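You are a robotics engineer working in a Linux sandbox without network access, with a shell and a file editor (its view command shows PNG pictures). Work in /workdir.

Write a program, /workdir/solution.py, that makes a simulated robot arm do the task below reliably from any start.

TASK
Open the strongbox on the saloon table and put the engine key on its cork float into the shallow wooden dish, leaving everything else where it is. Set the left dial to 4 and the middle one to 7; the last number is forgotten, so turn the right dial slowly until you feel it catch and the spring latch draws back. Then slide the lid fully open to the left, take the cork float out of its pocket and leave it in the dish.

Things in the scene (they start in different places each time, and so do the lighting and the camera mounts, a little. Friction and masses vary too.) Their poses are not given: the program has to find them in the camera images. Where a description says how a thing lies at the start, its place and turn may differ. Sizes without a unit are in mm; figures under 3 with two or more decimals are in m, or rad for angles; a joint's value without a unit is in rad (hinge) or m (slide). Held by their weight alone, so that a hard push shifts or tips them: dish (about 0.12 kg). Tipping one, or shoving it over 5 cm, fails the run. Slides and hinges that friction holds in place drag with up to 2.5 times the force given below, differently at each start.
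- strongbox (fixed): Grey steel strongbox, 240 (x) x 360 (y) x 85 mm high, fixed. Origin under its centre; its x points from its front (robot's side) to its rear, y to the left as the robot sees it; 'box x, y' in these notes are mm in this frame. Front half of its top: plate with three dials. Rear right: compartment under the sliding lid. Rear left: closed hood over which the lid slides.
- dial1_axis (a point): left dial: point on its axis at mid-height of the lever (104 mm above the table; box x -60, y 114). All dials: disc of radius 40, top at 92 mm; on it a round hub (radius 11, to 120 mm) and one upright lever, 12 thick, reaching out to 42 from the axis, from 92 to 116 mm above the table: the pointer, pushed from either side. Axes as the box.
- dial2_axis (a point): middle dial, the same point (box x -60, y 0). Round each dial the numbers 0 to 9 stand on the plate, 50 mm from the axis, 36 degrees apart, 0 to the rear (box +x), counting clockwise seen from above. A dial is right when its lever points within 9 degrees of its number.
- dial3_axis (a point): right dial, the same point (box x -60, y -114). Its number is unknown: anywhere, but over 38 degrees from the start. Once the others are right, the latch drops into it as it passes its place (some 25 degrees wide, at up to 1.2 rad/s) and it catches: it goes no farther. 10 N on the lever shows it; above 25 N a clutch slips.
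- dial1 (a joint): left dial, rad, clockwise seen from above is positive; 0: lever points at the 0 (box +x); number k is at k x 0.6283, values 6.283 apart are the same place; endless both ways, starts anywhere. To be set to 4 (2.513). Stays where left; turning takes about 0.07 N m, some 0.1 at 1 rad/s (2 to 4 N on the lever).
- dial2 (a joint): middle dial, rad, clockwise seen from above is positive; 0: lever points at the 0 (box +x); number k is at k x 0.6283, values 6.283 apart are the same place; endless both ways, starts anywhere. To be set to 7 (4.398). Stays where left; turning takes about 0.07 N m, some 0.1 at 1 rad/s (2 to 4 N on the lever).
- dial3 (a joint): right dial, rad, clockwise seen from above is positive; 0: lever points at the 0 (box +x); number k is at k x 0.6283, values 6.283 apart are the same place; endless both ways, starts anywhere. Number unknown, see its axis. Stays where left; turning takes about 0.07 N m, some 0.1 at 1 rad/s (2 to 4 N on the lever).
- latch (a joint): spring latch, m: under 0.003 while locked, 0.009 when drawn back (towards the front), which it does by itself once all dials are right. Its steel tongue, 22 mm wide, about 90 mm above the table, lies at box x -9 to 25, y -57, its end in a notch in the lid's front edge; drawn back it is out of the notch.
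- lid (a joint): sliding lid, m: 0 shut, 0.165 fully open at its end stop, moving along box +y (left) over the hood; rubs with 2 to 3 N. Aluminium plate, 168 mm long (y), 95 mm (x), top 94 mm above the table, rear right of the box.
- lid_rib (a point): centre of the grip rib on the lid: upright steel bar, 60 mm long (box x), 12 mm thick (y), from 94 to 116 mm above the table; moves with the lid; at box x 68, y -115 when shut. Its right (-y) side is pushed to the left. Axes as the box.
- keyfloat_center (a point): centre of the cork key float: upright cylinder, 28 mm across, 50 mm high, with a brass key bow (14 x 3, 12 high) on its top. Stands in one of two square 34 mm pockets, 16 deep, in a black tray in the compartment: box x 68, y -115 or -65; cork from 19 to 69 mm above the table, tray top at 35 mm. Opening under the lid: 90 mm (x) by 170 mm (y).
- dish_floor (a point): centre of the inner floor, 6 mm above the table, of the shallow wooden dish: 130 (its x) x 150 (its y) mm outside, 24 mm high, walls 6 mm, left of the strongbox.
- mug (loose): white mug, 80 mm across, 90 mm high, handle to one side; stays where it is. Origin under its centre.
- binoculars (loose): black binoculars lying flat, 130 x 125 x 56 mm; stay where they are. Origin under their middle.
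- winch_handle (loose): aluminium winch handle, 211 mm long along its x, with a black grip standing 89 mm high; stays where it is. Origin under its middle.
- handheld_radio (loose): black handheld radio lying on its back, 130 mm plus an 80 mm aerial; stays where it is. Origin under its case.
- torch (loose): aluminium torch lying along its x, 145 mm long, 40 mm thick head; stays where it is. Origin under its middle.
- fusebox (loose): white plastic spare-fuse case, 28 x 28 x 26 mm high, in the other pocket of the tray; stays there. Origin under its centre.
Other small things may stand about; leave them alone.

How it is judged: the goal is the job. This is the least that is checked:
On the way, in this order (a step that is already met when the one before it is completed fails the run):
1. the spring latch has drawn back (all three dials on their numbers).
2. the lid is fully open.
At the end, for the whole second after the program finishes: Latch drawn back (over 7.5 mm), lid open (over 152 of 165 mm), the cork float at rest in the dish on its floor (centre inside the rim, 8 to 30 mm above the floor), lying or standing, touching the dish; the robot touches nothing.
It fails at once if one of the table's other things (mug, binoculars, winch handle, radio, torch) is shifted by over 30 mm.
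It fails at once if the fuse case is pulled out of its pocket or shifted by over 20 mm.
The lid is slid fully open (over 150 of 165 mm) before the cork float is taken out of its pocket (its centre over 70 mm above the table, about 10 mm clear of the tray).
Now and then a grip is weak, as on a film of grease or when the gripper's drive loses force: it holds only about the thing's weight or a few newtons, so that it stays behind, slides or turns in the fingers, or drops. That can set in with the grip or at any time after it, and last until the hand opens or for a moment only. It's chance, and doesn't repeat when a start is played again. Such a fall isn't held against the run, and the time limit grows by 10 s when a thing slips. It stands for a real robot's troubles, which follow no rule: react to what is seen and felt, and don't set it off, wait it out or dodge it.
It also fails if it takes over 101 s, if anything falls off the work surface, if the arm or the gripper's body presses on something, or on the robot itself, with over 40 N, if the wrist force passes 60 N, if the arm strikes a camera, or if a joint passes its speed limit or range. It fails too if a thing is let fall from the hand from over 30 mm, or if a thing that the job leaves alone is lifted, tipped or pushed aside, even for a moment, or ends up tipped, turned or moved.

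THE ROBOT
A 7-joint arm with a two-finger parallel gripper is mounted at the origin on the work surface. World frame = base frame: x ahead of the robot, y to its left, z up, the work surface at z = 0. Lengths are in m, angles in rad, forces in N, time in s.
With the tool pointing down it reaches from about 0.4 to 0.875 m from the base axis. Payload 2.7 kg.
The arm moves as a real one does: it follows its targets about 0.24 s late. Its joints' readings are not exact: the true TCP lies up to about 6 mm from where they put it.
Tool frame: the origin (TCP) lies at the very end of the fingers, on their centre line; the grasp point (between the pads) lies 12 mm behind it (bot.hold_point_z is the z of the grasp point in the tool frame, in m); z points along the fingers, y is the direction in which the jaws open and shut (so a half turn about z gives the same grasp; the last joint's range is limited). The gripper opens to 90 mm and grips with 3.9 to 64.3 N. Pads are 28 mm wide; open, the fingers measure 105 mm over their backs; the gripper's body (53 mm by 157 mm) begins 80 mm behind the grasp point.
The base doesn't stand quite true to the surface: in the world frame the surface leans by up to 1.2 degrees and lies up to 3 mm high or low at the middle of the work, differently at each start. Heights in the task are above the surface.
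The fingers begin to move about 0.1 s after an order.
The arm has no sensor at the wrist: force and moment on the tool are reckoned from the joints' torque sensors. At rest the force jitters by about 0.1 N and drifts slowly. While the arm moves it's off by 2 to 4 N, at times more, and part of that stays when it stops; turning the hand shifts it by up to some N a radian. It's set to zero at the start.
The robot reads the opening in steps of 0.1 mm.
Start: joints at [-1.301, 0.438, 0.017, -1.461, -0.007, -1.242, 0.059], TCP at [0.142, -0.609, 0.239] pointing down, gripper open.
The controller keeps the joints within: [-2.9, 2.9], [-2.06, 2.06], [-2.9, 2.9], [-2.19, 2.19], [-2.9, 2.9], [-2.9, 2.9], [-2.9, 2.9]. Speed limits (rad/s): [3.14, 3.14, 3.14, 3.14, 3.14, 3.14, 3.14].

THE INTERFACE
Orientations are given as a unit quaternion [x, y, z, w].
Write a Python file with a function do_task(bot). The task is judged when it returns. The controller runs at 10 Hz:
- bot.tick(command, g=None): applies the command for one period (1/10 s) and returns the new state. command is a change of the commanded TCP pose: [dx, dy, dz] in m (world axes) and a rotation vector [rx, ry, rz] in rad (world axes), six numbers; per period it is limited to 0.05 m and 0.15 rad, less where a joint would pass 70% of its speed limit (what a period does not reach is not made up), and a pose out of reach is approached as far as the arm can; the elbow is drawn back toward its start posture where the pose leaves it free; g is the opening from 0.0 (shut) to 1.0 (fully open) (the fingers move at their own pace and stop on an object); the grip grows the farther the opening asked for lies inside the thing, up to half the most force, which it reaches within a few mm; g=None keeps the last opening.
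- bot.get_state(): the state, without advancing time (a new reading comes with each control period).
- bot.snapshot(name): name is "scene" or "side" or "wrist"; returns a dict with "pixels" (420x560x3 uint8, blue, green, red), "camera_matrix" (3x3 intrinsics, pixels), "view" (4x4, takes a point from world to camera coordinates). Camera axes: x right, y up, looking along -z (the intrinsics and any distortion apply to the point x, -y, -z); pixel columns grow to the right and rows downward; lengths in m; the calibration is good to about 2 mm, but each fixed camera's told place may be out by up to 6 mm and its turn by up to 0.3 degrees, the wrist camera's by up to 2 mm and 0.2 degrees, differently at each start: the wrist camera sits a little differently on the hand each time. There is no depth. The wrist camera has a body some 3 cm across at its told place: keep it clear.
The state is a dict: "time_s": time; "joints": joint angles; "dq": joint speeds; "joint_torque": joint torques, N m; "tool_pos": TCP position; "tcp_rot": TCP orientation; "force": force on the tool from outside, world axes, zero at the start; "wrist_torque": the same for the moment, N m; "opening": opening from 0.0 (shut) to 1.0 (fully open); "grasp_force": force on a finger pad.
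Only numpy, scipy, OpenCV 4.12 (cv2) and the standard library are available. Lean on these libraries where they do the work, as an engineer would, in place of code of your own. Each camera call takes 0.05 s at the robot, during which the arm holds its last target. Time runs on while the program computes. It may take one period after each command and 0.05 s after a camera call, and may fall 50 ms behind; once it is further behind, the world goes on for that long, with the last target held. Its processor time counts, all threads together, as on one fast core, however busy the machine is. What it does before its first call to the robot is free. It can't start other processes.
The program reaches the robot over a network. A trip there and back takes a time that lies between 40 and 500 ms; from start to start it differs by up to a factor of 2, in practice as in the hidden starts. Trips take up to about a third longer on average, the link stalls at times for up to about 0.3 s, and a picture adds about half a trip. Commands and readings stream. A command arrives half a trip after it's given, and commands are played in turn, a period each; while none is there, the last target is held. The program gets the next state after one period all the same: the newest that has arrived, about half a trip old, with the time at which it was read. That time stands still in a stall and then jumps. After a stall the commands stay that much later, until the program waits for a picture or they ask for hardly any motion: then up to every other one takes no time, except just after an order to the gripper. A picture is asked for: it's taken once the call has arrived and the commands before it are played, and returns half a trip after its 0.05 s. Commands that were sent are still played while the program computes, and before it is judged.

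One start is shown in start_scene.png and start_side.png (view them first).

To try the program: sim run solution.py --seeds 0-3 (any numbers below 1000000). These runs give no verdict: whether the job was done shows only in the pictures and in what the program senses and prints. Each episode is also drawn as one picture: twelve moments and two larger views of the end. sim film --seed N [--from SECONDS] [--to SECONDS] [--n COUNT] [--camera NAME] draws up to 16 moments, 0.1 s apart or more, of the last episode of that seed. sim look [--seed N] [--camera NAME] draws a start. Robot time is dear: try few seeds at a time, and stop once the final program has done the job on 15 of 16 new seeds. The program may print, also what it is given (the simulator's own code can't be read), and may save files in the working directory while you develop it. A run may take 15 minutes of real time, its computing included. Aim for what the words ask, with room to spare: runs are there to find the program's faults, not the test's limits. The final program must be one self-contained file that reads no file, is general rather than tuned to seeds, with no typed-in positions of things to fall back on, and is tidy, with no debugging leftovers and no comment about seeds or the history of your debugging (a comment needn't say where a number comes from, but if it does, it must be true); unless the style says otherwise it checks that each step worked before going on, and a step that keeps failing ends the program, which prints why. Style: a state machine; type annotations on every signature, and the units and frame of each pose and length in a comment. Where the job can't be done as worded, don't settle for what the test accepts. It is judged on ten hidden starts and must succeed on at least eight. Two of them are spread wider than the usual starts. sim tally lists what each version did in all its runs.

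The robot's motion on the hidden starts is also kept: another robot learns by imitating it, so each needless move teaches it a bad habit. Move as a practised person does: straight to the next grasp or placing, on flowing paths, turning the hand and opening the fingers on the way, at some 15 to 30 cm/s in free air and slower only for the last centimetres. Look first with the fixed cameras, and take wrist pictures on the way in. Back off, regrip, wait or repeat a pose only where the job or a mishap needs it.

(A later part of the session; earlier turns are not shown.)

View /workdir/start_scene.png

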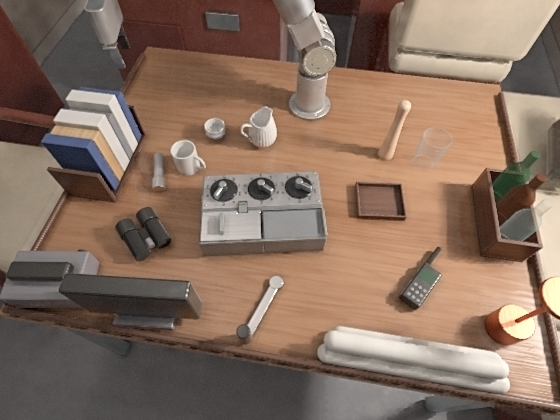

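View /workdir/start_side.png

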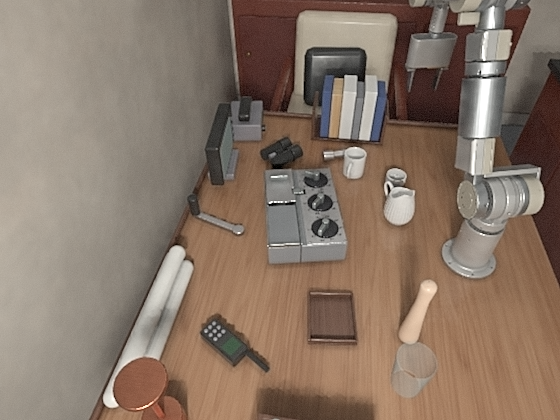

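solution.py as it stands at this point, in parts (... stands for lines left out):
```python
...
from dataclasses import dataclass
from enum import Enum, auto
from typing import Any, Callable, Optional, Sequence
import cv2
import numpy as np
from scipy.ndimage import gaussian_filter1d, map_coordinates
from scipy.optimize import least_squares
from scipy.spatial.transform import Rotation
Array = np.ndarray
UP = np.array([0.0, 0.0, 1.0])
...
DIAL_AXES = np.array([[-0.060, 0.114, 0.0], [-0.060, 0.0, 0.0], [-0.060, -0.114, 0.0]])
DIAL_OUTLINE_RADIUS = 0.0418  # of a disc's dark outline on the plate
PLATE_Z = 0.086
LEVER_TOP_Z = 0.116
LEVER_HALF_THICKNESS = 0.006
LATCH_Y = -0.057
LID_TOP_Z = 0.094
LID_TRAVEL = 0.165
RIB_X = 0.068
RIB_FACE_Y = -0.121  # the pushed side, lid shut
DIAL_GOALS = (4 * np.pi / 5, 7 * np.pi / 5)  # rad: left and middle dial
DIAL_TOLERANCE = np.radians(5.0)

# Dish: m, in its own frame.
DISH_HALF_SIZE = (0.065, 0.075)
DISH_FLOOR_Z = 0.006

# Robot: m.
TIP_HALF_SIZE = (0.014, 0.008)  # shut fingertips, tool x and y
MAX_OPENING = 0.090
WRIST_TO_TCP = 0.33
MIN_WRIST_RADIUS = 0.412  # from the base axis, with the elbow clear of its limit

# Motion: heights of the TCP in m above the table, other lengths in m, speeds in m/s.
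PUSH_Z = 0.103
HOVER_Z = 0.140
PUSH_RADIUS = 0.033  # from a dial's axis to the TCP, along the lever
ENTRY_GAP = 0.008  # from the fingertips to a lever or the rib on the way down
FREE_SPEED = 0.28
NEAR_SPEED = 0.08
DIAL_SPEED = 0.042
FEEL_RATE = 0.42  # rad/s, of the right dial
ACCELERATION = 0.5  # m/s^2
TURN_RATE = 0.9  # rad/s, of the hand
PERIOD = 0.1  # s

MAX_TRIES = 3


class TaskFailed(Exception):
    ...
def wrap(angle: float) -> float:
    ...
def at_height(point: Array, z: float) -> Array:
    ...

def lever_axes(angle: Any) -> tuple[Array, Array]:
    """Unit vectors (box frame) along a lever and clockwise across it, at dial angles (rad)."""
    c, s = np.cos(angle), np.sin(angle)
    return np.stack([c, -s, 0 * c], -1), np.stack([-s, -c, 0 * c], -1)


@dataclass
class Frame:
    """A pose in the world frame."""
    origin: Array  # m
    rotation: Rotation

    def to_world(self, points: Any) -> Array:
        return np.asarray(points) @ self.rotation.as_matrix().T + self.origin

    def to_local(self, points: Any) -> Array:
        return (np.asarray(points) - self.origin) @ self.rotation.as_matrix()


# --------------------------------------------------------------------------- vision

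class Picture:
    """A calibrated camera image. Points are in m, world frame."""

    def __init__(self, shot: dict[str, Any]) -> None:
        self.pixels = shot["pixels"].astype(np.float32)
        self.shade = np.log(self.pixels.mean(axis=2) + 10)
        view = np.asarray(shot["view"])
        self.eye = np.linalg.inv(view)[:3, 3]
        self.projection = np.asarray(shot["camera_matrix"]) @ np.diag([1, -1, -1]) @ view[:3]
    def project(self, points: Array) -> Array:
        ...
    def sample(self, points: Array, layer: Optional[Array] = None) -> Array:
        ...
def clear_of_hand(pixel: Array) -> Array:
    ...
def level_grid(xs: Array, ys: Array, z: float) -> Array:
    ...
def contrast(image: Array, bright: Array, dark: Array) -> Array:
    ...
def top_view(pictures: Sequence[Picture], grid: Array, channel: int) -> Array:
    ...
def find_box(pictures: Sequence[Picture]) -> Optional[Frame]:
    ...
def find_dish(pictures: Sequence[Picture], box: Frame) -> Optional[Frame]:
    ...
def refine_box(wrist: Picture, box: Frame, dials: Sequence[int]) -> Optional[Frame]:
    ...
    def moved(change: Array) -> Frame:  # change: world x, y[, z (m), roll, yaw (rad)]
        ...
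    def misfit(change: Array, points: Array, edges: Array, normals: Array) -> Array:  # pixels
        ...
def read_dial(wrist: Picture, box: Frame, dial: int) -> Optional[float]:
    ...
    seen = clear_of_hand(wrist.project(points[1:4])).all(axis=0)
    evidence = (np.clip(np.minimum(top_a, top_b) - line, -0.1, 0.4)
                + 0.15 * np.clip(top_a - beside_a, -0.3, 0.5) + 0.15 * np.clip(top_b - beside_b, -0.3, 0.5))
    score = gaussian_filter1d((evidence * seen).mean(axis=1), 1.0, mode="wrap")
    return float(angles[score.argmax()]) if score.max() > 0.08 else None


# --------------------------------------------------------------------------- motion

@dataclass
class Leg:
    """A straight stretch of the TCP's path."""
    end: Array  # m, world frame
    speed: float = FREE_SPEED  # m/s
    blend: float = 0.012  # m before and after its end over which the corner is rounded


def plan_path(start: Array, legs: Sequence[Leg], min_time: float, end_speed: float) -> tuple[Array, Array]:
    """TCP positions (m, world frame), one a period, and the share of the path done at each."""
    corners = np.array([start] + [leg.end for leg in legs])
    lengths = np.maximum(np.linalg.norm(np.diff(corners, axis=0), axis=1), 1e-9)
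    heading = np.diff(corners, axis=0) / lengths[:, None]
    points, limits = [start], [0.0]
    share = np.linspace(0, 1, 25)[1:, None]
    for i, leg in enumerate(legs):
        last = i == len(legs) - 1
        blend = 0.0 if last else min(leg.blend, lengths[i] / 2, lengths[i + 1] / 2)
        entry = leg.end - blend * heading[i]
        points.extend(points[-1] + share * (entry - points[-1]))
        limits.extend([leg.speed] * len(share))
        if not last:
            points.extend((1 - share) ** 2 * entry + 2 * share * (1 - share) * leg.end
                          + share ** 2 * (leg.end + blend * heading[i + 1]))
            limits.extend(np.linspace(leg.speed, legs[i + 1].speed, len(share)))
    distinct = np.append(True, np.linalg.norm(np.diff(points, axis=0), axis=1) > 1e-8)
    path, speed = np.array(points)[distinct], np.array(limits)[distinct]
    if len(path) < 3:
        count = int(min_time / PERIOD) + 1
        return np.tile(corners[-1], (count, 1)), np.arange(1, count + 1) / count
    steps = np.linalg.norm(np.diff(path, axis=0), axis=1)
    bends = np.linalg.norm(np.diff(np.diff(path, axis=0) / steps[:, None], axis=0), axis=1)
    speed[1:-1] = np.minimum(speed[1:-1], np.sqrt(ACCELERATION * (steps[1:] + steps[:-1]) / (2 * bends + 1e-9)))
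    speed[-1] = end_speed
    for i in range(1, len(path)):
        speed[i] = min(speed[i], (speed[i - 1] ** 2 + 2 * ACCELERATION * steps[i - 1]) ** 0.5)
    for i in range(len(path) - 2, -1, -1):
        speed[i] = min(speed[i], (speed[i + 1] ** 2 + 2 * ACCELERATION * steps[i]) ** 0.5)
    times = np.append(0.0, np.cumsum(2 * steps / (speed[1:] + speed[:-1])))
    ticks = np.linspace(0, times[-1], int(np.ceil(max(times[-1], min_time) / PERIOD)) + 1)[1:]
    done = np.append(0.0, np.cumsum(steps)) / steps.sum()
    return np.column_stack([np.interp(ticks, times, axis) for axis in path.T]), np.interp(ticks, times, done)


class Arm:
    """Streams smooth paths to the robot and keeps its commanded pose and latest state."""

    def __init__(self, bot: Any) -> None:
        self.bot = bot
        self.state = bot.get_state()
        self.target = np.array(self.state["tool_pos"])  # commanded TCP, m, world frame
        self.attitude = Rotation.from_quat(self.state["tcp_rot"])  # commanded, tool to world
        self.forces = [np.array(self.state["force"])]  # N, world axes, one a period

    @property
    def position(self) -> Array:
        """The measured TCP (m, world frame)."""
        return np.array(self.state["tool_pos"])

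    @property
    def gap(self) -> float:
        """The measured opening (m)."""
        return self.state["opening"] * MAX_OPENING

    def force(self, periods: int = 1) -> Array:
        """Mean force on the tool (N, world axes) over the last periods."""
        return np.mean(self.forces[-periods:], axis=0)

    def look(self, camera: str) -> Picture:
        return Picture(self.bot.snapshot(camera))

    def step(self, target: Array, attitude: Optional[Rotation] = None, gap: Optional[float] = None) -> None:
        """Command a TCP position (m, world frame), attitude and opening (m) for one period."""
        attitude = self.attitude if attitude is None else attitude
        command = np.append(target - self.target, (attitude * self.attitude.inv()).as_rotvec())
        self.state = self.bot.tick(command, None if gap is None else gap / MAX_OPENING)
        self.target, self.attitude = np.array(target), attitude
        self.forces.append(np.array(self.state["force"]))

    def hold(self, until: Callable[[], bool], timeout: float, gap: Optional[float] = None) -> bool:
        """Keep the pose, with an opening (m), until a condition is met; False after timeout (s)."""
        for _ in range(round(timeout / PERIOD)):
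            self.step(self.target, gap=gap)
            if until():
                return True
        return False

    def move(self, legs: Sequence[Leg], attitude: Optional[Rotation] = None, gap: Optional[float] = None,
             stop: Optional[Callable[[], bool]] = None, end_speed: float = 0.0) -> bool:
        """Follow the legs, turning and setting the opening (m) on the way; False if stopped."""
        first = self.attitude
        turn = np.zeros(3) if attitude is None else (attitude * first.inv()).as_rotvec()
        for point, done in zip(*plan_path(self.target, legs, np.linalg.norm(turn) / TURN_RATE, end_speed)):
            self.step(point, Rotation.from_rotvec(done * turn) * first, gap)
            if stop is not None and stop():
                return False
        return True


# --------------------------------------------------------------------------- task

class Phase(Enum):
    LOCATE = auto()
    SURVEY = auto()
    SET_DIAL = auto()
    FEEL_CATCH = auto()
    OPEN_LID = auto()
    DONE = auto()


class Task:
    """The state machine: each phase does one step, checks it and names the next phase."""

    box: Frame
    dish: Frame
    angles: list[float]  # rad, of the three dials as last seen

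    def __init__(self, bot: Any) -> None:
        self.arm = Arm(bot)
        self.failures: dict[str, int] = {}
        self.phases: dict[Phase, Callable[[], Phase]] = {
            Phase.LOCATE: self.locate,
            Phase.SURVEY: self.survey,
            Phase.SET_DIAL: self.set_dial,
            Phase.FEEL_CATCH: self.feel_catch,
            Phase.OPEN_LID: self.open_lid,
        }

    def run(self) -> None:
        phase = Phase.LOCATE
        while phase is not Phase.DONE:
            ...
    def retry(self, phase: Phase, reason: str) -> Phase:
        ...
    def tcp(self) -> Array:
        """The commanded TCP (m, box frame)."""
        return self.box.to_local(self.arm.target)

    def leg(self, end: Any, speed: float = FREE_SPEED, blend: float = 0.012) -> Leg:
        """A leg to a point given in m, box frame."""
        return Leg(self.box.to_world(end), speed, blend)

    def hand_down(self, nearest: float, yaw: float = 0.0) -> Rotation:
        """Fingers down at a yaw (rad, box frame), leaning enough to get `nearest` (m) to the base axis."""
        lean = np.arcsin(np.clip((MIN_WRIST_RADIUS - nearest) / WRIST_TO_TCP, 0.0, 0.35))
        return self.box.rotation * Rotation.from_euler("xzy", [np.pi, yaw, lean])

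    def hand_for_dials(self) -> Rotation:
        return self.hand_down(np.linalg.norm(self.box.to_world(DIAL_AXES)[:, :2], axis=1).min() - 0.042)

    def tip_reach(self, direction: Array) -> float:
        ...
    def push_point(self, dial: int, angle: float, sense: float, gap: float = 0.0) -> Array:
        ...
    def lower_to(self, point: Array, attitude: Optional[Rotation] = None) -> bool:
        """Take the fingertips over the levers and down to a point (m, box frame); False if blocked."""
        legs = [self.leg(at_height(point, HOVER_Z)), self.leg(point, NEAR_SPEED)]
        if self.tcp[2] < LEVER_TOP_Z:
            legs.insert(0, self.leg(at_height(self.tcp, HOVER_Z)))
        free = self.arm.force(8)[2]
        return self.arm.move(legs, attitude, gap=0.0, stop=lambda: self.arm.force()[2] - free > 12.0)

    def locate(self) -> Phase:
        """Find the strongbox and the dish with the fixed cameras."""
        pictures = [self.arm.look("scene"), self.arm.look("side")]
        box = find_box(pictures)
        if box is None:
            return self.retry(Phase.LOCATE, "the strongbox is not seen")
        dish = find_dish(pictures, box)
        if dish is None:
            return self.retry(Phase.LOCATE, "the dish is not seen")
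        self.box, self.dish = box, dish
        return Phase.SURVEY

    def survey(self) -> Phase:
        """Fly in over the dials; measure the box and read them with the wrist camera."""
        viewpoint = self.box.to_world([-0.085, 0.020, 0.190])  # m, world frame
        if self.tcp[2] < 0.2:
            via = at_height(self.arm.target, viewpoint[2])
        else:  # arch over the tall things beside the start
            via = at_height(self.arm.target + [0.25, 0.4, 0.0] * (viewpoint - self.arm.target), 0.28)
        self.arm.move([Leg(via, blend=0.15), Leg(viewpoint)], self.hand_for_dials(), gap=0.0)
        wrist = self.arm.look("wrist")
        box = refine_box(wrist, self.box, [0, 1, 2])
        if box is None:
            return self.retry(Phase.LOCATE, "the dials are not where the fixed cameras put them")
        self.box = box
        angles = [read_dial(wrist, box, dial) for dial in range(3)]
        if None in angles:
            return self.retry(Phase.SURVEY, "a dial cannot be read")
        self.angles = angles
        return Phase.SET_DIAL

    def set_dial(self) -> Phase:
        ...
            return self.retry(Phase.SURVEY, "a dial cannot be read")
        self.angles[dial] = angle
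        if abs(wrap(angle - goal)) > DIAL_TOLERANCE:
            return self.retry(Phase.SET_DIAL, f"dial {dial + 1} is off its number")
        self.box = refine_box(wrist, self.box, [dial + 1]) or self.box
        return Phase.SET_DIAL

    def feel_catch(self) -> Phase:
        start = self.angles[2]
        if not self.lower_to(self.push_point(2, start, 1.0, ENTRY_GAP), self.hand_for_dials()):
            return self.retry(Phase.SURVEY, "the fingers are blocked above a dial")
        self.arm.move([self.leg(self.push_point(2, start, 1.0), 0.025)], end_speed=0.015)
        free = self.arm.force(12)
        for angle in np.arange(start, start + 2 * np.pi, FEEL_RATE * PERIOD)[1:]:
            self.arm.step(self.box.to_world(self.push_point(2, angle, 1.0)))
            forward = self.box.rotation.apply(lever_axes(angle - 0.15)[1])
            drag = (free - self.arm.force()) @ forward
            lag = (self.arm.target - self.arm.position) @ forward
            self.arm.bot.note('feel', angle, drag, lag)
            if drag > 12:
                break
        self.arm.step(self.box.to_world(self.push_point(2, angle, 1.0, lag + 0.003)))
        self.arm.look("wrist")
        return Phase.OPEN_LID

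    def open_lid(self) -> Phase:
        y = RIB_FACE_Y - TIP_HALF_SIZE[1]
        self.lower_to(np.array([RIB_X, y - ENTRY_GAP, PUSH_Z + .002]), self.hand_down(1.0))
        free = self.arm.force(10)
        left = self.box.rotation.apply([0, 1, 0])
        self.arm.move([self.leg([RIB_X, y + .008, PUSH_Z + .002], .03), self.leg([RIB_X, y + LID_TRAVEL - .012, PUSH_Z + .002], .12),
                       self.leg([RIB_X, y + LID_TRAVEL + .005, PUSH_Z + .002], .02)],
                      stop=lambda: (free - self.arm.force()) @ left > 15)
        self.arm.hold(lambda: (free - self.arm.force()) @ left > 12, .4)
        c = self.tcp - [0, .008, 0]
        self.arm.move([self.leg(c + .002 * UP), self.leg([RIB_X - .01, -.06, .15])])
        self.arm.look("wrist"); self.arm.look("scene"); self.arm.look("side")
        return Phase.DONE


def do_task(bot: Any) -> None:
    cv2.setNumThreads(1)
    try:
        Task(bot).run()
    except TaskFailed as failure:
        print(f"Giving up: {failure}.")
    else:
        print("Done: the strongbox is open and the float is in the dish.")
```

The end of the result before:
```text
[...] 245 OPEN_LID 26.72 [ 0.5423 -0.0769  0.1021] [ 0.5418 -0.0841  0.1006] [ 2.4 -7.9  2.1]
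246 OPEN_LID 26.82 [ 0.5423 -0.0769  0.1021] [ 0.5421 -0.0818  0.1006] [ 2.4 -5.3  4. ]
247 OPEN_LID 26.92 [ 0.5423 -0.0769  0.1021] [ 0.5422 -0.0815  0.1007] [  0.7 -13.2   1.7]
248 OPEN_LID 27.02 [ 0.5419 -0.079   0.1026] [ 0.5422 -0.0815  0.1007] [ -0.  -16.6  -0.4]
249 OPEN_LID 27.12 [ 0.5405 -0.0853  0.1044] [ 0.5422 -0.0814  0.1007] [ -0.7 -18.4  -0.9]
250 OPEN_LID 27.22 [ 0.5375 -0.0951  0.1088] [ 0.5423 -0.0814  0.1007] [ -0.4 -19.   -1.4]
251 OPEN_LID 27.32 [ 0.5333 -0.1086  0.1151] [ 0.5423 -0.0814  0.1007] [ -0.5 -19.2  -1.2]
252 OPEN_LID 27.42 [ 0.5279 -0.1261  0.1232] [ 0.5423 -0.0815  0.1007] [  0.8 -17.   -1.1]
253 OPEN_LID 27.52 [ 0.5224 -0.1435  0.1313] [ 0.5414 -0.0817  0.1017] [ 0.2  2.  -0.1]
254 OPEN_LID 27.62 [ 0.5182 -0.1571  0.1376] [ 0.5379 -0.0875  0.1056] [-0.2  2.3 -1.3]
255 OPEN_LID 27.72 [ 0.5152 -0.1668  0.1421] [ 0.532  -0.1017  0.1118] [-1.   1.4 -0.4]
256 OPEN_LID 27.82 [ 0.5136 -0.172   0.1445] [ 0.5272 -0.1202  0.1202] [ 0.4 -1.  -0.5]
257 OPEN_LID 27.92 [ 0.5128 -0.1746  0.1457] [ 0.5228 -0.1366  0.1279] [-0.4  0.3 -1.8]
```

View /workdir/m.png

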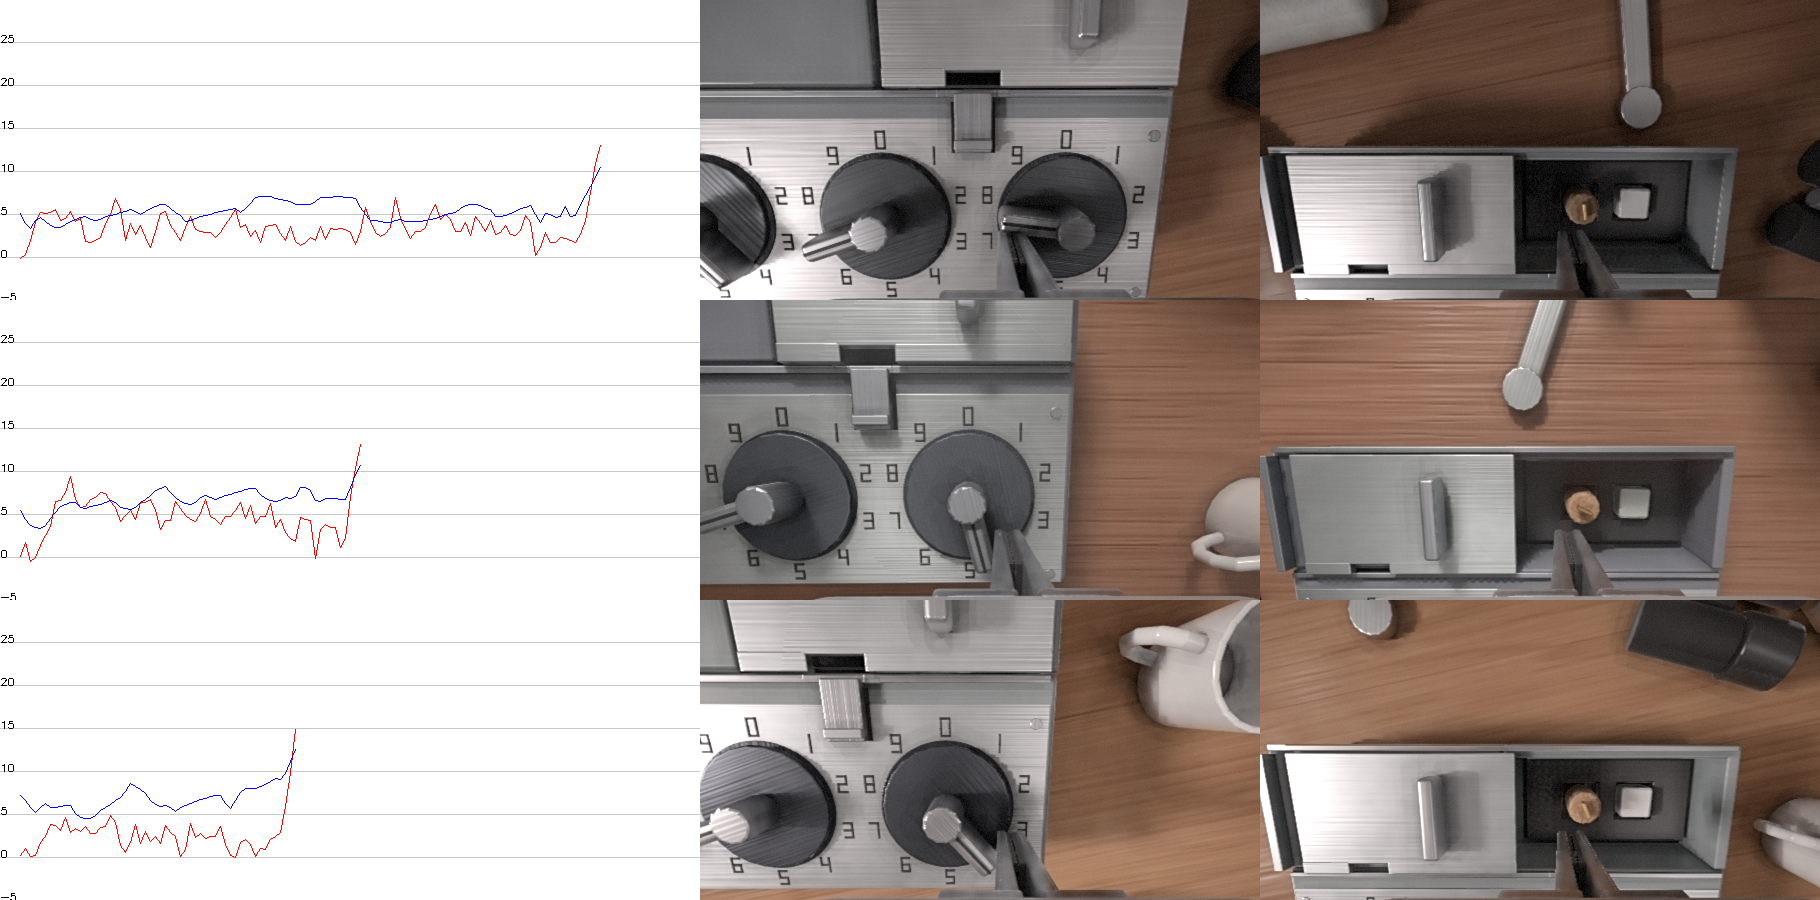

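```bash
cd /workdir; cat > t2.py <<'E'
from solution import *
import pickle,glob,time
np.set_printoptions(precision=2,suppress=True,linewidth=220)
rows=[]
for k in (99782,60851,21253):
    d=pickle.load(open(f'data/run_{k}.pkl','rb'));W=[p for p in d['pics'] if p['name']=='wrist'];r=[]
    for p in W[-3:]:
        b=Frame(p['box'][0],Rotation.from_quat(p['box'][1]));w=Picture(p)
        if p is not W[-1]:
            g=b.to_world(level_grid(np.arange(.010,.0361,.001),np.arange(-.063,-.051,.002),.092));print(p['phase'],(np.exp(w.sample(g).mean(1))-10).round().astype(int))
            g=b.to_world(level_grid(np.arange(.05,-.03,-.00025)[:320],np.arange(-.017,-.097,-.00025)[:320],.092))
        else:
            g=b.to_world(level_grid(np.arange(.07,.105,.003),np.arange(-.015,.0101,.001),.094));print('lid',(np.exp(w.sample(g).mean(0))-10).round().astype(int))
            g=b.to_world(level_grid(np.arange(.108,0,-.00025)[:320],np.arange(-.025,-.155,-.00025),.069))
        r.append(np.dstack([w.sample(g,w.pixels[...,c]) for c in range(3)]))
    rows.append(np.hstack(r))
cv2.imwrite('m.png',np.vstack(rows))
E
python3 t2.py
```

View /workdir/m.png

```text
SET_DIAL [129 128 127 127 127 126 126 125 127 127 129 134 105  22   2  30  96 150 150 145 146 148 148 146 142 144 144]
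FEEL_CATCH [119 118 117 119 119 117  82  72  29  49  42   8   8   5   4   5   6  59 100 135 136 134 135 138 132 133 132]
lid [ 19  19  19  17  27  74 125 131 128 129 129 129 130 130 130 131 132 132 133 133 134 134 135 135 135 136]
SET_DIAL [134 134 133 134 135 135 135 135 136 136 137 143 136  59  47  52  68 126 148 154 143 144 144 144 144 145 143]
FEEL_CATCH [147 148 147 146 166 155 183  42  48  51  50  50  51  52  51  63  82 104 162 185 162 163 163 167 170 171 169]
lid [ 47  47  45  49  87 152 174 172 171 172 172 173 173 174 174 175 175 175 176 176 176 176 176 176 176 176]
SET_DIAL [135 135 136 136 136 135 136 134 133 133 132 134 122  45   8   9  20 107 156 148 141 151 150 143 144 146 146]
FEEL_CATCH [172 171 171 172 170 153 117 129  73  17  27  44  18  23  21  22  18  53 131 185 179 165 184 180 170 175 175]
lid [ 42  43  43  42  49  99 155 155 153 153 153 154 153 153 154 154 154 154 154 154 154 154 154 154 153 151]
[ WARN:0@0.854] global loadsave.cpp:1063 imwrite_ Unsupported depth image for selected encoder is fallbacked to CV_8U.
```

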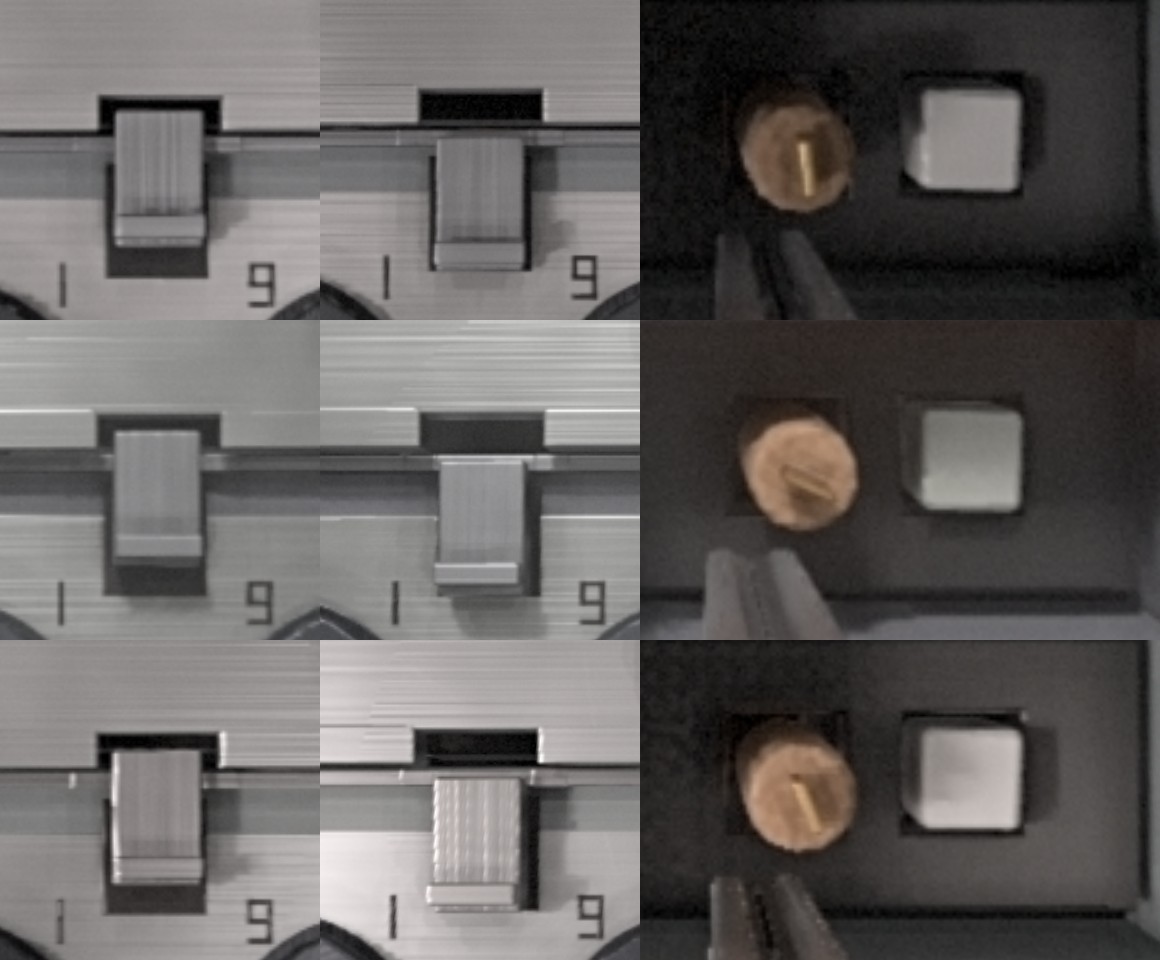

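```bash
cd /workdir; cat > ed.py <<'E'
s=open('solution.py').read()
def rep(a,b):
    global s
    assert s.count(a)==1,a
    s=s.replace(a,b)
rep('''RIB_X = 0.068
''','''LID_OPEN_EDGE_Y = -0.010  # its right edge at the end stop
RIB_X = 0.068
''')
rep('''DIAL_GOALS =''','''BOX_HALF_SIZE = np.array([0.120, 0.180])
COMPARTMENT_CENTRE = np.array([0.068, -0.090, 0.035])  # on the tray, between the pockets
COMPARTMENT_HALF_SIZE = np.array([0.045, 0.082])
DIAL_GOALS =''')
rep('''DISH_HALF_SIZE = (0.065, 0.075)
DISH_FLOOR_Z = 0.006
''','''DISH_HALF_SIZE = np.array([0.065, 0.075])
DISH_FLOOR_Z = 0.006

# Cork float: m.
CORK_RADIUS = 0.014
CORK_LENGTH = 0.050
GRIP_GAP = 0.018  # opening asked for to hold it
OPEN_GAP = 0.046  # opening that clears it and still misses the fuse case
''')
rep('''HOVER_Z = 0.140
''','''HOVER_Z = 0.140
CARRY_Z = 0.165
''')
rep('''FEEL_RATE = 0.42  # rad/s, of the right dial
''','''FEEL_SPEED = 0.012
''')
rep('''# --------------------------------------------------------------------------- vision
''','''@dataclass
class Cork:
    """The float's pose in the world frame."""
    centre: Array  # m
    axis: Array  # unit vector along the cylinder

    @property
    def upright(self) -> bool:
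        return bool(self.axis[2] > 0.5)

    @property
    def half_height(self) -> float:
        """From its centre down to what it rests on (m)."""
        return CORK_LENGTH / 2 if self.upright else CORK_RADIUS


# --------------------------------------------------------------------------- vision
''')
rep('''# --------------------------------------------------------------------------- motion
''','''def latch_is_back(wrist: Picture, box: Frame) -> bool:
    """Whether the lid's notch is dark and empty; with the tongue in it only a slit shows."""
    cell = 0.0005  # m
    strip = level_grid(np.arange(0.006, 0.040, cell), LATCH_Y + np.linspace(-0.005, 0.005, 7), 0.092)
    profile = wrist.sample(box.to_world(strip)).mean(axis=1)
    metal = min(np.median(profile[:12]), np.median(profile[-12:]))
    return bool((profile < metal - 0.45).sum() * cell > 0.0065)


def lid_is_open(wrist: Picture, box: Frame) -> bool:
    """Whether the lid's bright right edge lies where the end stop puts it."""
    ys = np.arange(-0.045, 0.010, 0.0005)  # m, box frame
    profile = wrist.sample(box.to_world(level_grid(np.linspace(0.085, 0.105, 8), ys, LID_TOP_Z))).mean(axis=0)
    rise = gaussian_filter1d(profile, 2.0, order=1, mode="nearest")
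    return bool(rise.max() > 0.04 and ys[rise.argmax()] > LID_OPEN_EDGE_Y - 0.006)


def cork_outline(picture: Picture, cork: Cork) -> Array:
    """The float's silhouette as a convex polygon (pixels)."""
    first = np.cross(cork.axis, [1.0, 0.0, 0.0] if cork.upright else UP)
    turn = np.linspace(0, 2 * np.pi, 24, endpoint=False)[:, None]
    ring = cork.centre + CORK_RADIUS * (np.cos(turn) * first + np.sin(turn) * np.cross(cork.axis, first))
    rims = np.vstack([ring + end * CORK_LENGTH * cork.axis for end in (-0.5, 0.5)])
    return cv2.convexHull(picture.project(rims).astype(np.float32))[:, 0]


def find_cork(wrist: Picture, near: Array, reach: Sequence[float], may_lie: bool) -> tuple[float, Cork]:
    """Best match (score 0 to 1, pose) of the float's silhouette, cork-coloured inside.

    It is sought within `reach` (m, world x and y) of `near`, a point on its support (m, world frame).
    """
    smooth = cv2.GaussianBlur(wrist.pixels, (0, 0), 1.0)
    blue, _, red = cv2.split(np.log(smooth + 20))
    warmth = np.clip((red - blue - 0.12) / 0.15, 0, 1)
    slope_col, slope_row = (cv2.Sobel(red, -1, *order, scale=1 / 8) for order in ((1, 0), (0, 1)))
    best = (0.0, Cork(near, UP))
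    for axis in [UP] + list(lever_axes(np.radians(np.arange(0, 180 if may_lie else 0, 10)))[0]):
        cork = Cork(near, axis)
        cork.centre = near + cork.half_height * UP
        middle = wrist.project(cork.centre)
        to_pixels = (wrist.project(cork.centre + 0.001 * np.eye(3)[:2]) - middle).T / 0.001
        span = np.ceil(abs(to_pixels) @ reach).astype(int)
        size = tuple(int(n) for n in 2 * span + 1)

        polygon = cork_outline(wrist, cork)
        sides = np.roll(polygon, -1, axis=0) - polygon
        lengths = np.linalg.norm(sides, axis=1)
        ends = np.cumsum(lengths)
        edge, colour = [], []
        for distance in np.linspace(0, ends[-1], 36, endpoint=False):
            i = np.searchsorted(ends, distance, side="right")
            point = polygon[i] + sides[i] * (1 - (ends[i] - distance) / lengths[i])
            normal = np.array([-sides[i, 1], sides[i, 0]]) / lengths[i]  # inward
            cols, rows = (cv2.getRectSubPix(s, size, tuple(map(float, point))) for s in (slope_col, slope_row))
            across, along = normal[0] * cols + normal[1] * rows, normal[0] * rows - normal[1] * cols
            strength = np.maximum(np.maximum(across, -0.5 * across) - abs(along), 0)
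            edge.append(strength / (strength + 0.03))
            colour.append(cv2.getRectSubPix(warmth, size, tuple(map(float, middle + 0.7 * (point - middle)))))
        _, score, _, peak = cv2.minMaxLoc(np.mean(edge, axis=0) * np.mean(colour, axis=0) ** 2)
        if score > best[0]:
            shift = np.linalg.solve(to_pixels, peak - span)
            best = (score, Cork(cork.centre + np.append(shift, 0.0), axis))
    return best


# --------------------------------------------------------------------------- motion
''')
rep('''        self.forces = [np.array(self.state["force"])]  # N, world axes, one a period
''','''        self.forces = [np.array(self.state["force"])]  # N, world axes, one a reading
        self.velocity = np.zeros(3)  # measured, m/s, world axes
''')
rep('''        self.state = self.bot.tick(command, None if gap is None else gap / MAX_OPENING)
        self.target, self.attitude = np.array(target), attitude
        self.forces.append(np.array(self.state["force"]))
''','''        time, position = self.state["time_s"], self.position
        self.state = self.bot.tick(command, None if gap is None else gap / MAX_OPENING)
        self.target, self.attitude = np.array(target), attitude
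        if self.state["time_s"] > time:
            self.velocity = (self.position - position) / (self.state["time_s"] - time)
            self.forces.append(np.array(self.state["force"]))

    def meets_stop(self, direction: Array, rise: float) -> bool:
        """Whether a slow push in a world direction has stalled against a force grown by `rise` (N)."""
        grown = (np.median(self.forces[-12:-2], axis=0) - self.force()) @ direction
        return bool(grown > rise and self.velocity @ direction < 0.5 * FEEL_SPEED)
''')
rep('''    OPEN_LID = auto()
''','''    OPEN_LID = auto()
    GRASP = auto()
    CARRY = auto()
    PLACE = auto()
    SEARCH = auto()
''')
rep('''    dish: Frame
''','''    dish: Frame
    cork: Cork
    grip_height: float  # m, of the TCP above the held float's underside
''')
rep('''            Phase.OPEN_LID: self.open_lid,
''','''            Phase.OPEN_LID: self.open_lid,
            Phase.GRASP: self.grasp,
            Phase.CARRY: self.carry,
            Phase.PLACE: self.place,
            Phase.SEARCH: self.search,
''')
rep('''        self.box = box
        angles''','''        self.box = box
        self.dish.origin = box.to_world(at_height(box.to_local(self.dish.origin), 0.0))
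        angles''')
a=s.index('    def feel_catch');b=s.index('def do_task')
s=s[:a]+'''    def feel_catch(self) -> Phase:
        """Push the right dial slowly clockwise until it stops, then look at the latch."""
        start = self.angles[2]
        if not self.lower_to(self.push_point(2, start, 1.0, ENTRY_GAP), self.hand_for_dials()):
            return self.retry(Phase.SURVEY, "the fingers are blocked above a dial")
        self.arm.move([self.leg(self.push_point(2, start, 1.0), 0.03)], end_speed=FEEL_SPEED)
        free = self.arm.force(12)
        angle, stopped = start, False
        while not stopped and angle < start + 2 * np.pi + 0.3:
            pace = np.linalg.norm(self.push_point(2, angle + 0.03, 1.0) - self.push_point(2, angle, 1.0)) / 0.03
            angle += FEEL_SPEED * PERIOD / max(pace, PUSH_RADIUS)
            self.arm.step(self.box.to_world(self.push_point(2, angle, 1.0)))
            forward = self.box.rotation.apply(lever_axes(angle - 0.12)[1])  # the lever trails the command
            stopped = self.arm.meets_stop(forward, 6.0) or (free - self.arm.force()) @ forward > 17.0
        self.arm.step(at_height(self.arm.position - 0.003 * forward, self.arm.target[2]))

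        wrist = self.arm.look("wrist")
        if latch_is_back(wrist, self.box):
            return Phase.OPEN_LID
        if not stopped:
            return self.retry(Phase.SURVEY, "the right dial does not catch in a whole turn")
        self.angles[2] = angle - 0.25
        return self.retry(Phase.FEEL_CATCH, "the right dial sticks with the latch still shut")

    def open_lid(self) -> Phase:
        """Push the rib to the end stop; on the way back, look at the lid and for the float."""
        shut = np.array([RIB_X, RIB_FACE_Y - TIP_HALF_SIZE[1], PUSH_Z + 0.001])  # TCP, m, box frame
        left = np.array([0.0, 1.0, 0.0])
        if not self.lower_to(shut - ENTRY_GAP * left, self.hand_down(self.box.to_world(shut))):
            return self.retry(Phase.OPEN_LID, "the fingers are blocked above the lid")
        free, forward = self.arm.force(10), self.box.rotation.apply(left)

        def resisted() -> bool:
            return bool((free - self.arm.force()) @ forward > 16.0)

        if self.arm.move([self.leg(shut + 0.004 * left, 0.04), self.leg(shut + (LID_TRAVEL - 0.010) * left, 0.15),
                          self.leg(shut + (LID_TRAVEL + 0.003) * left, 0.025)], stop=resisted):
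            self.arm.hold(lambda: resisted() or self.arm.velocity @ forward < 0.008, 0.3)
        self.arm.move([self.leg(self.tcp + [0.0, -0.012, 0.002], NEAR_SPEED), self.leg(self.tcp + [0.0, -0.03, 0.012])],
                      end_speed=0.13)
        self.arm.move([self.leg(at_height(COMPARTMENT_CENTRE + [-0.012, 0.018, 0.0], HOVER_Z))], gap=OPEN_GAP)
        wrist = self.arm.look("wrist")
        if not lid_is_open(wrist, self.box):
            return self.retry(Phase.OPEN_LID, "the lid is not fully open")
        cork = self.spot_cork(wrist, self.box.to_world(COMPARTMENT_CENTRE), (0.02, 0.035), may_lie=False)
        if cork is None:
            return self.retry(Phase.SEARCH, "the float is not seen")
        self.cork = cork
        return Phase.GRASP

    def grasp(self) -> Phase:
        """Lower the open fingers round the float and grip it."""
        cork = self.cork
        self.grip_height = 0.028 if cork.upright else 0.005
        point = cork.centre + (self.grip_height - cork.half_height) * UP  # TCP, m, world frame
        x, y, _ = self.box.rotation.inv().apply(cork.axis)
        attitude = self.hand_down(point, 0.0 if cork.upright else wrap(2 * np.arctan2(y, x)) / 2)
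        above = at_height(point, max(point[2] + 0.05, self.box.origin[2] + 0.125))
        free = self.arm.force(5)[2]
        arrived = self.arm.move([Leg(above, blend=0.02), Leg(point + 0.025 * UP, 0.18), Leg(point, 0.06)],
                                attitude, OPEN_GAP, stop=lambda: self.arm.force()[2] - free > 12.0, turn_legs=1)
        if not arrived:
            return self.retry(Phase.SEARCH, "the fingers are blocked on the way to the float")
        self.arm.step(self.arm.target)
        if not self.arm.hold(lambda: self.holding() and self.arm.state["grasp_force"] > 3.0, 1.2, GRIP_GAP):
            if not self.holding():
                return self.retry(Phase.SEARCH, "the fingers do not close on the float")
        return Phase.CARRY

    def carry(self) -> Phase:
        """Lift the float straight out and swing it over the lid and down into the dish."""
        height = self.box.origin[2] + CARRY_Z  # m, world frame
        goal = self.set_down_point()
        legs = [Leg(self.arm.target + 0.02 * UP, NEAR_SPEED), Leg(at_height(self.arm.target, height), blend=0.04),
                Leg(at_height(goal, height), blend=0.06), Leg(goal + 0.025 * UP, 0.2)]
        if not self.arm.move(legs, stop=lambda: not self.holding(), end_speed=0.03):
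            return self.retry(Phase.SEARCH, "the float slips out of the fingers")
        return Phase.PLACE

    def place(self) -> Phase:
        """Lower the float until the dish bears it, let go, rise and see that it is there."""
        goal = self.set_down_point()
        self.arm.move([Leg(goal + 0.006 * UP, 0.03, blend=0.002), Leg(goal - 0.016 * UP, FEEL_SPEED)],
                      stop=lambda: self.arm.meets_stop(-UP, 4.0) or not self.holding())
        if not self.holding():
            return self.retry(Phase.SEARCH, "the float slips out of the fingers")
        self.arm.step(at_height(self.arm.target, self.arm.position[2] - 0.0005), gap=OPEN_GAP + 0.01)
        self.arm.hold(lambda: self.arm.gap > 2 * CORK_RADIUS + 0.004, 1.5)
        self.arm.move([Leg(goal + 0.03 * UP, 0.12), Leg(goal + 0.11 * UP)])
        cork = self.spot_cork(self.arm.look("wrist"), self.dish.to_world(DISH_FLOOR_Z * UP), (0.045, 0.055))
        if cork is None or not self.in_dish(cork.centre):
            return self.retry(Phase.SEARCH, "the float is not seen in the dish")
        self.cork = cork
        return Phase.DONE

    def search(self) -> Phase:
        p = self.arm.position
        self.arm.move([Leg(at_height(self.arm.target, .17)), Leg(at_height(p, .24) + [-.04, 0, 0])], gap=MAX_OPENING)
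        self.arm.hold(lambda: False, 1.0)
        self.arm.look("wrist"); self.arm.look("scene"); self.arm.look("side")
        raise TaskFailed("lost")


'''+s[b:]
rep('''    def hand_down(self, nearest: float, yaw: float = 0.0) -> Rotation:
        """Fingers down at a yaw (rad, box frame), leaning enough to get `nearest` (m) to the base axis."""
        lean = np.arcsin(np.clip((MIN_WRIST_RADIUS - nearest) / WRIST_TO_TCP, 0.0, 0.35))
''','''    def hand_down(self, point: Array, yaw: float = 0.0) -> Rotation:
        """Fingers down at a yaw (rad, box frame), leaning inward if a point (m, world frame) is near the base."""
        lean = np.arcsin(np.clip((MIN_WRIST_RADIUS - np.hypot(*point[:2])) / WRIST_TO_TCP, 0.0, 0.35))
''')
rep('''        return self.hand_down(np.linalg.norm(self.box.to_world(DIAL_AXES)[:, :2], axis=1).min() - 0.042)
''','''        """One attitude that reaches all round all three dials."""
        fronts = self.box.to_world(DIAL_AXES - [0.044, 0.0, 0.0])  # m, world frame
        return self.hand_down(min(fronts, key=np.linalg.norm))
''')
rep('''    def locate(self)''','''    def holding(self) -> bool:
        """Whether the fingers stand as far apart as the float is thick."""
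        return abs(self.arm.gap - 2 * CORK_RADIUS) < 0.006

    def set_down_point(self) -> Array:
        """TCP (m, world frame) with the held float on the dish's floor."""
        return self.dish.to_world([0.0, -0.005, DISH_FLOOR_Z + self.grip_height])

    def in_dish(self, point: Array) -> bool:
        """Whether a point (m, world frame) is well inside the dish's rim."""
        return bool((abs(self.dish.to_local(point)[:2]) < DISH_HALF_SIZE - 0.012).all())

    def spot_cork(self, wrist: Picture, near: Array, reach: Sequence[float], may_lie: bool = True) -> Optional[Cork]:
        _, rough = find_cork(wrist, near, reach, may_lie)
        score, cork = find_cork(wrist, at_height(rough.centre, near[2]), (0.012, 0.012), may_lie)
        print('cork', _, score, self.box.to_local(cork.centre))
        return cork if score > 0.25 else None

    def locate(self)''')
# start speed and turning over the first legs
rep('''def plan_path(start: Array, legs: Sequence[Leg], min_time: float, end_speed: float) -> tuple[Array, Array]:
    """TCP positions (m, world frame), one a period, and the share of the path done at each."""''',
'''def plan_path(start: Array, legs: Sequence[Leg], start_speed: float, end_speed: float) -> tuple[Array, Array]:
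    """TCP positions (m, world frame), one a period, and the length (m) done at each; speeds in m/s."""''')
rep("[start], [0.0]","[start], [start_speed]")
rep('''        count = int(min_time / PERIOD) + 1
        return np.tile(corners[-1], (count, 1)), np.arange(1, count + 1) / count
''','''        return corners[-1:], np.zeros(1)
''')
rep("int(np.ceil(max(times[-1], min_time) / PERIOD))","int(np.ceil(times[-1] / PERIOD))")
rep("np.cumsum(steps)) / steps.sum()","np.cumsum(steps))")
a=s.index('    def move(');b=s.index('# --------------------------------------------------------------------------- task')
s=s[:a]+'''    def move(self, legs: Sequence[Leg], attitude: Optional[Rotation] = None, gap: Optional[float] = None,
             stop: Optional[Callable[[], bool]] = None, end_speed: float = 0.0,
             turn_legs: Optional[int] = None) -> bool:
        """Follow the legs, setting the opening (m) on the way; False if `stop` ended the move.

        The hand turns during the first `turn_legs` legs (by default all). With an
        `end_speed` (m/s) the move flows into the next one.
        """
        points, done = plan_path(self.target, legs, self.carried_speed, end_speed)
        corners = [self.target] + [leg.end for leg in legs[:turn_legs]]
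        turn_length = min(done[-1], np.linalg.norm(np.diff(corners, axis=0), axis=1).sum())  # m
        first = self.attitude
        turn = np.zeros(3) if attitude is None else (attitude * first.inv()).as_rotvec()
        share = np.minimum((done + 1e-9) / (turn_length + 1e-9), 1.0)

        # Stretch the periods in which the hand would turn too fast.
        track = np.vstack([np.append(self.target, 0.0), np.column_stack([points, share])])
        times = np.append(0.0, np.cumsum(np.maximum(PERIOD, np.diff(track[:, 3]) * np.linalg.norm(turn) / TURN_RATE)))
        self.carried_speed = 0.0
        for time in np.linspace(0, times[-1], round(times[-1] / PERIOD) + 1)[1:]:
            *point, turned = (np.interp(time, times, column) for column in track.T)
            self.step(np.array(point), Rotation.from_rotvec(turned * turn) * first, gap)
            if stop is not None and stop():
                return False
        self.carried_speed = end_speed
        return True


'''+s[b:]
rep('''        self.velocity = np.zeros(3)''','''        self.carried_speed = 0.0  # m/s, at which the last move ended
        self.velocity = np.zeros(3)''')
open('solution.py','w').write(s)
E
python3 ed.py; cat > t3.py <<'E'
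from solution import *
import pickle,glob,time
np.set_printoptions(precision=4,suppress=True,linewidth=220)
for k in (99782,60851,21253):
    d=pickle.load(open(f'data/run_{k}.pkl','rb'));p=[p for p in d['pics'] if p['name']=='wrist' and p['phase']=='OPEN_LID'][-1]
    b=Frame(p['box'][0],Rotation.from_quat(p['box'][1]));w=Picture(p)
    for lie in (False,True):
        t=time.time();s,c=find_cork(w,b.to_world(COMPARTMENT_CENTRE),(.02,.035),lie);s2,c2=find_cork(w,c.centre-c.half_height*UP,(.012,.012),lie);print(s,b.to_local(c.centre),s2,b.to_local(c2.centre),c2.axis,time.time()-t,lid_is_open(w,b))
E
python3 t3.py
```

```text
0.369561105966568 [ 0.068  -0.0656  0.0598] 0.5544846653938293 [ 0.0724 -0.0629  0.0598] [0. 0. 1.] 0.0273435115814209 True
0.369561105966568 [ 0.068  -0.0656  0.0598] 0.5544846653938293 [ 0.0724 -0.0629  0.0598] [0. 0. 1.] 0.061154842376708984 True
0.40711304545402527 [ 0.0689 -0.0667  0.06  ] 0.5462601184844971 [ 0.0733 -0.0631  0.06  ] [0. 0. 1.] 0.015878915786743164 True
0.40711304545402527 [ 0.0689 -0.0667  0.06  ] 0.5462601184844971 [ 0.0733 -0.0631  0.06  ] [0. 0. 1.] 0.06529569625854492 True
0.5567262768745422 [ 0.074  -0.0611  0.0596] 0.6847390532493591 [ 0.0723 -0.0637  0.0596] [0. 0. 1.] 0.012654781341552734 True
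0.5567262768745422 [ 0.074  -0.0611  0.0596] 0.6847390532493591 [ 0.0723 -0.0637  0.0596] [0. 0. 1.] 0.06730413436889648 True
```

```bash
cd /workdir; cat > edlib.py <<'E'
s=open('solution.py').read()
def rep(a,b):
    global s
    assert s.count(a)==1,(s.count(a),a)
    s=s.replace(a,b)
def between(a,b,new):
    global s
    i=s.index(a);j=s.index(b,i);s=s[:i]+new+s[j:]
def save(): open('solution.py','w').write(s)
E
python3 - <<'E'
from edlib import *
rep('''COMPARTMENT_CENTRE = np.array([0.068, -0.090, 0.035])  # on the tray, between the pockets''','''TRAY_Z = 0.035
COMPARTMENT_CENTRE = np.array([0.068, -0.090, 0.019])  # between the pockets, level with their floors''')
rep('''"""The float's silhouette as a convex polygon (pixels)."""''','''"""Convex polygon (pixels) round an upright float's top, or round the whole of a lying one."""''')
rep("for end in (-0.5, 0.5)]","for end in ([0.5] if cork.upright else [-0.5, 0.5])]")
save()
E
python3 t3.py; cat solution.py wrap.py > dev.py; sim run dev.py --seeds 3-6
```

```text
0.8414353132247925 [ 0.0689 -0.0624  0.0438] 0.8421162962913513 [ 0.0689 -0.0642  0.0438] [0. 0. 1.] 0.013133049011230469 True
0.8414353132247925 [ 0.0689 -0.0624  0.0438] 0.8421162962913513 [ 0.0689 -0.0642  0.0438] [0. 0. 1.] 0.05069327354431152 True
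0.8709996342658997 [ 0.0699 -0.0635  0.044 ] 0.87424236536026 [ 0.0699 -0.0653  0.044 ] [0. 0. 1.] 0.011895895004272461 True
0.8709996342658997 [ 0.0699 -0.0635  0.044 ] 0.87424236536026 [ 0.0699 -0.0653  0.044 ] [0. 0. 1.] 0.05528092384338379 True
0.8705621361732483 [ 0.0688 -0.0634  0.0436] 0.871010422706604 [ 0.0688 -0.0652  0.0437] [0. 0. 1.] 0.010789871215820312 True
0.8705621361732483 [ 0.0688 -0.0634  0.0436] 0.871010422706604 [ 0.0688 -0.0652  0.0437] [0. 0. 1.] 0.05817580223083496 True
seed 3: ran (46.23 s, 0.17 s of it while the program computed)
  peaks (forces smoothed over 0.04 s; joint_speed as a share of its limit): {'wrist_N': 17.25, 'joint_speed': 0.16}
  printed:
    0.0 LOCATE  [ 0.4957 -0.0123  0.    ] [ 0.      0.     -0.1047]
    3.7 SURVEY [149. 139.  50.] [ 0.4914 -0.0104 -0.0057] [ 0.0106 -0.0006 -0.1076]
    9.9 SET_DIAL [  1. 139.  50.] [ 0.4919 -0.0108 -0.0057] [ 0.0106 -0.0006 -0.1076]
    15.8 SET_DIAL [ 1.  0. 50.] [ 0.491  -0.0102 -0.0057] [ 0.0106 -0.0006 -0.1076]
    34.1 FEEL_CATCH 
    cork 0.858201265335083 0.85978764295578 [ 0.068  -0.0657  0.0437]
    39.4 OPEN_LID Cork(centre=array([ 0.5514, -0.0833,  0.0373]), axis=array([0., 0., 1.]))
    41.4 GRASP Cork(centre=array([ 0.5514, -0.0833,  0.0373]), axis=array([0., 0., 1.]))
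    Trying again: the float slips out of the fingers.
    42.2 CARRY Cork(centre=array([ 0.5514, -0.0833,  0.0373]), axis=array([0., 0., 1.]))
    Giving up: lost.
    id 10050
seed 4: ran (40.71 s, 0.28 s of it while the program computed)
  peaks (forces smoothed over 0.04 s; joint_speed as a share of its limit): {'wrist_N': 30.31, 'joint_speed': 0.17}
  printed:
    0.0 LOCATE  [0.5127 0.0155 0.    ] [0.     0.     0.2094]
    3.9 SURVEY [-63.  42.  64.] [0.5154 0.0194 0.0014] [0.0038 0.0004 0.2066]
    8.4 SET_DIAL [-1. 42. 64.] [0.517  0.0194 0.0014] [0.0038 0.0004 0.2066]
    12.9 SET_DIAL [-1.  0. 64.] [0.5156 0.0197 0.0014] [0.0038 0.0004 0.2066]
    24.6 FEEL_CATCH 
    cork 0.8566911220550537 0.858812689781189 [ 0.0689 -0.066   0.0439]
    30.1 OPEN_LID Cork(centre=array([ 0.5966, -0.0309,  0.045 ]), axis=array([0., 0., 1.]))
    32.2 GRASP Cork(centre=array([ 0.5966, -0.0309,  0.045 ]), axis=array([0., 0., 1.]))
    35.7 CARRY Cork(centre=array([ 0.5966, -0.0309,  0.045 ]), axis=array([0., 0., 1.]))
    cork 0.5419104695320129 0.5560051798820496 [-0.0036  0.435   0.031 ]
    38.9 PLACE Cork(centre=array([0.4228, 0.4446, 0.034 ]), axis=array([0., 0., 1.]))
    Done: the strongbox is open and the float is in the dish.
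    id 72185
seed 5: ran (45.12 s, 0.28 s of it while the program computed)
  peaks (forces smoothed over 0.04 s; joint_speed as a share of its limit): {'wrist_N': 28.74, 'joint_speed': 0.19}
  printed:
    0.0 LOCATE  [ 0.5011 -0.0104  0.    ] [ 0.      0.     -0.1745]
    3.8 SURVEY [-114. -175.   37.] [ 0.4985 -0.0074 -0.0025] [ 0.0162 -0.0014 -0.167 ]
    9.1 SET_DIAL [  -4. -175.   37.] [ 0.4996 -0.0076 -0.0025] [ 0.0162 -0.0014 -0.167 ]
    15.6 SET_DIAL [-4.  4. 37.] [ 0.4984 -0.0069 -0.0025] [ 0.0162 -0.0014 -0.167 ]
    29.4 FEEL_CATCH 
    cork 0.8304092884063721 0.8330636024475098 [ 0.0688 -0.0657  0.0436]
    34.8 OPEN_LID Cork(centre=array([ 0.5553, -0.0838,  0.0401]), axis=array([0., 0., 1.]))
    36.8 GRASP Cork(centre=array([ 0.5553, -0.0838,  0.0401]), axis=array([0., 0., 1.]))
    40.4 CARRY Cork(centre=array([ 0.5553, -0.0838,  0.0401]), axis=array([0., 0., 1.]))
    cork 0.6881139278411865 0.6865382790565491 [-0.1824  0.3998  0.0311]
    43.3 PLACE Cork(centre=array([0.385 , 0.4171, 0.0351]), axis=array([0., 0., 1.]))
    Done: the strongbox is open and the float is in the dish.
    id 16825
seed 6: ran (38.53 s, 0.28 s of it while the program computed)
  peaks (forces smoothed over 0.04 s; joint_speed as a share of its limit): {'wrist_N': 29.52, 'joint_speed': 0.18}
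  printed:
    0.0 LOCATE  [0.5817 0.0415 0.    ] [ 0.      0.     -0.2094]
    4.1 SURVEY [-101.  -89.   67.] [0.5745 0.0395 0.0031] [-0.0015  0.0002 -0.2093]
    9.2 SET_DIAL [ -4. -89.  67.] [0.5757 0.0389 0.0031] [-0.0015  0.0002 -0.2093]
    14.4 SET_DIAL [-4.  4. 67.] [0.5745 0.04   0.0031] [-0.0015  0.0002 -0.2093]
    23.0 FEEL_CATCH 
    cork 0.7791429758071899 0.7845133543014526 [ 0.0671 -0.114   0.044 ]
    28.4 OPEN_LID Cork(centre=array([ 0.6165, -0.0854,  0.0473]), axis=array([0., 0., 1.]))
    30.6 GRASP Cork(centre=array([ 0.6165, -0.0854,  0.0473]), axis=array([0., 0., 1.]))
    34.1 CARRY Cork(centre=array([ 0.6165, -0.0854,  0.0473]), axis=array([0., 0., 1.]))
    cork 0.7083796858787537 0.7033554911613464 [-0.1919  0.3161  0.031 ]
    36.7 PLACE Cork(centre=array([0.4526, 0.3891, 0.0336]), axis=array([0., 0., 1.]))
    Done: the strongbox is open and the float is in the dish.
    id 71357
seed 3 drawn, picture: /workdir/pics/film_14_3.png
seed 4 drawn, picture: /workdir/pics/film_14_4.png
seed 5 drawn, picture: /workdir/pics/film_14_5.png
seed 6 drawn, picture: /workdir/pics/film_14_6.png
4 run
```

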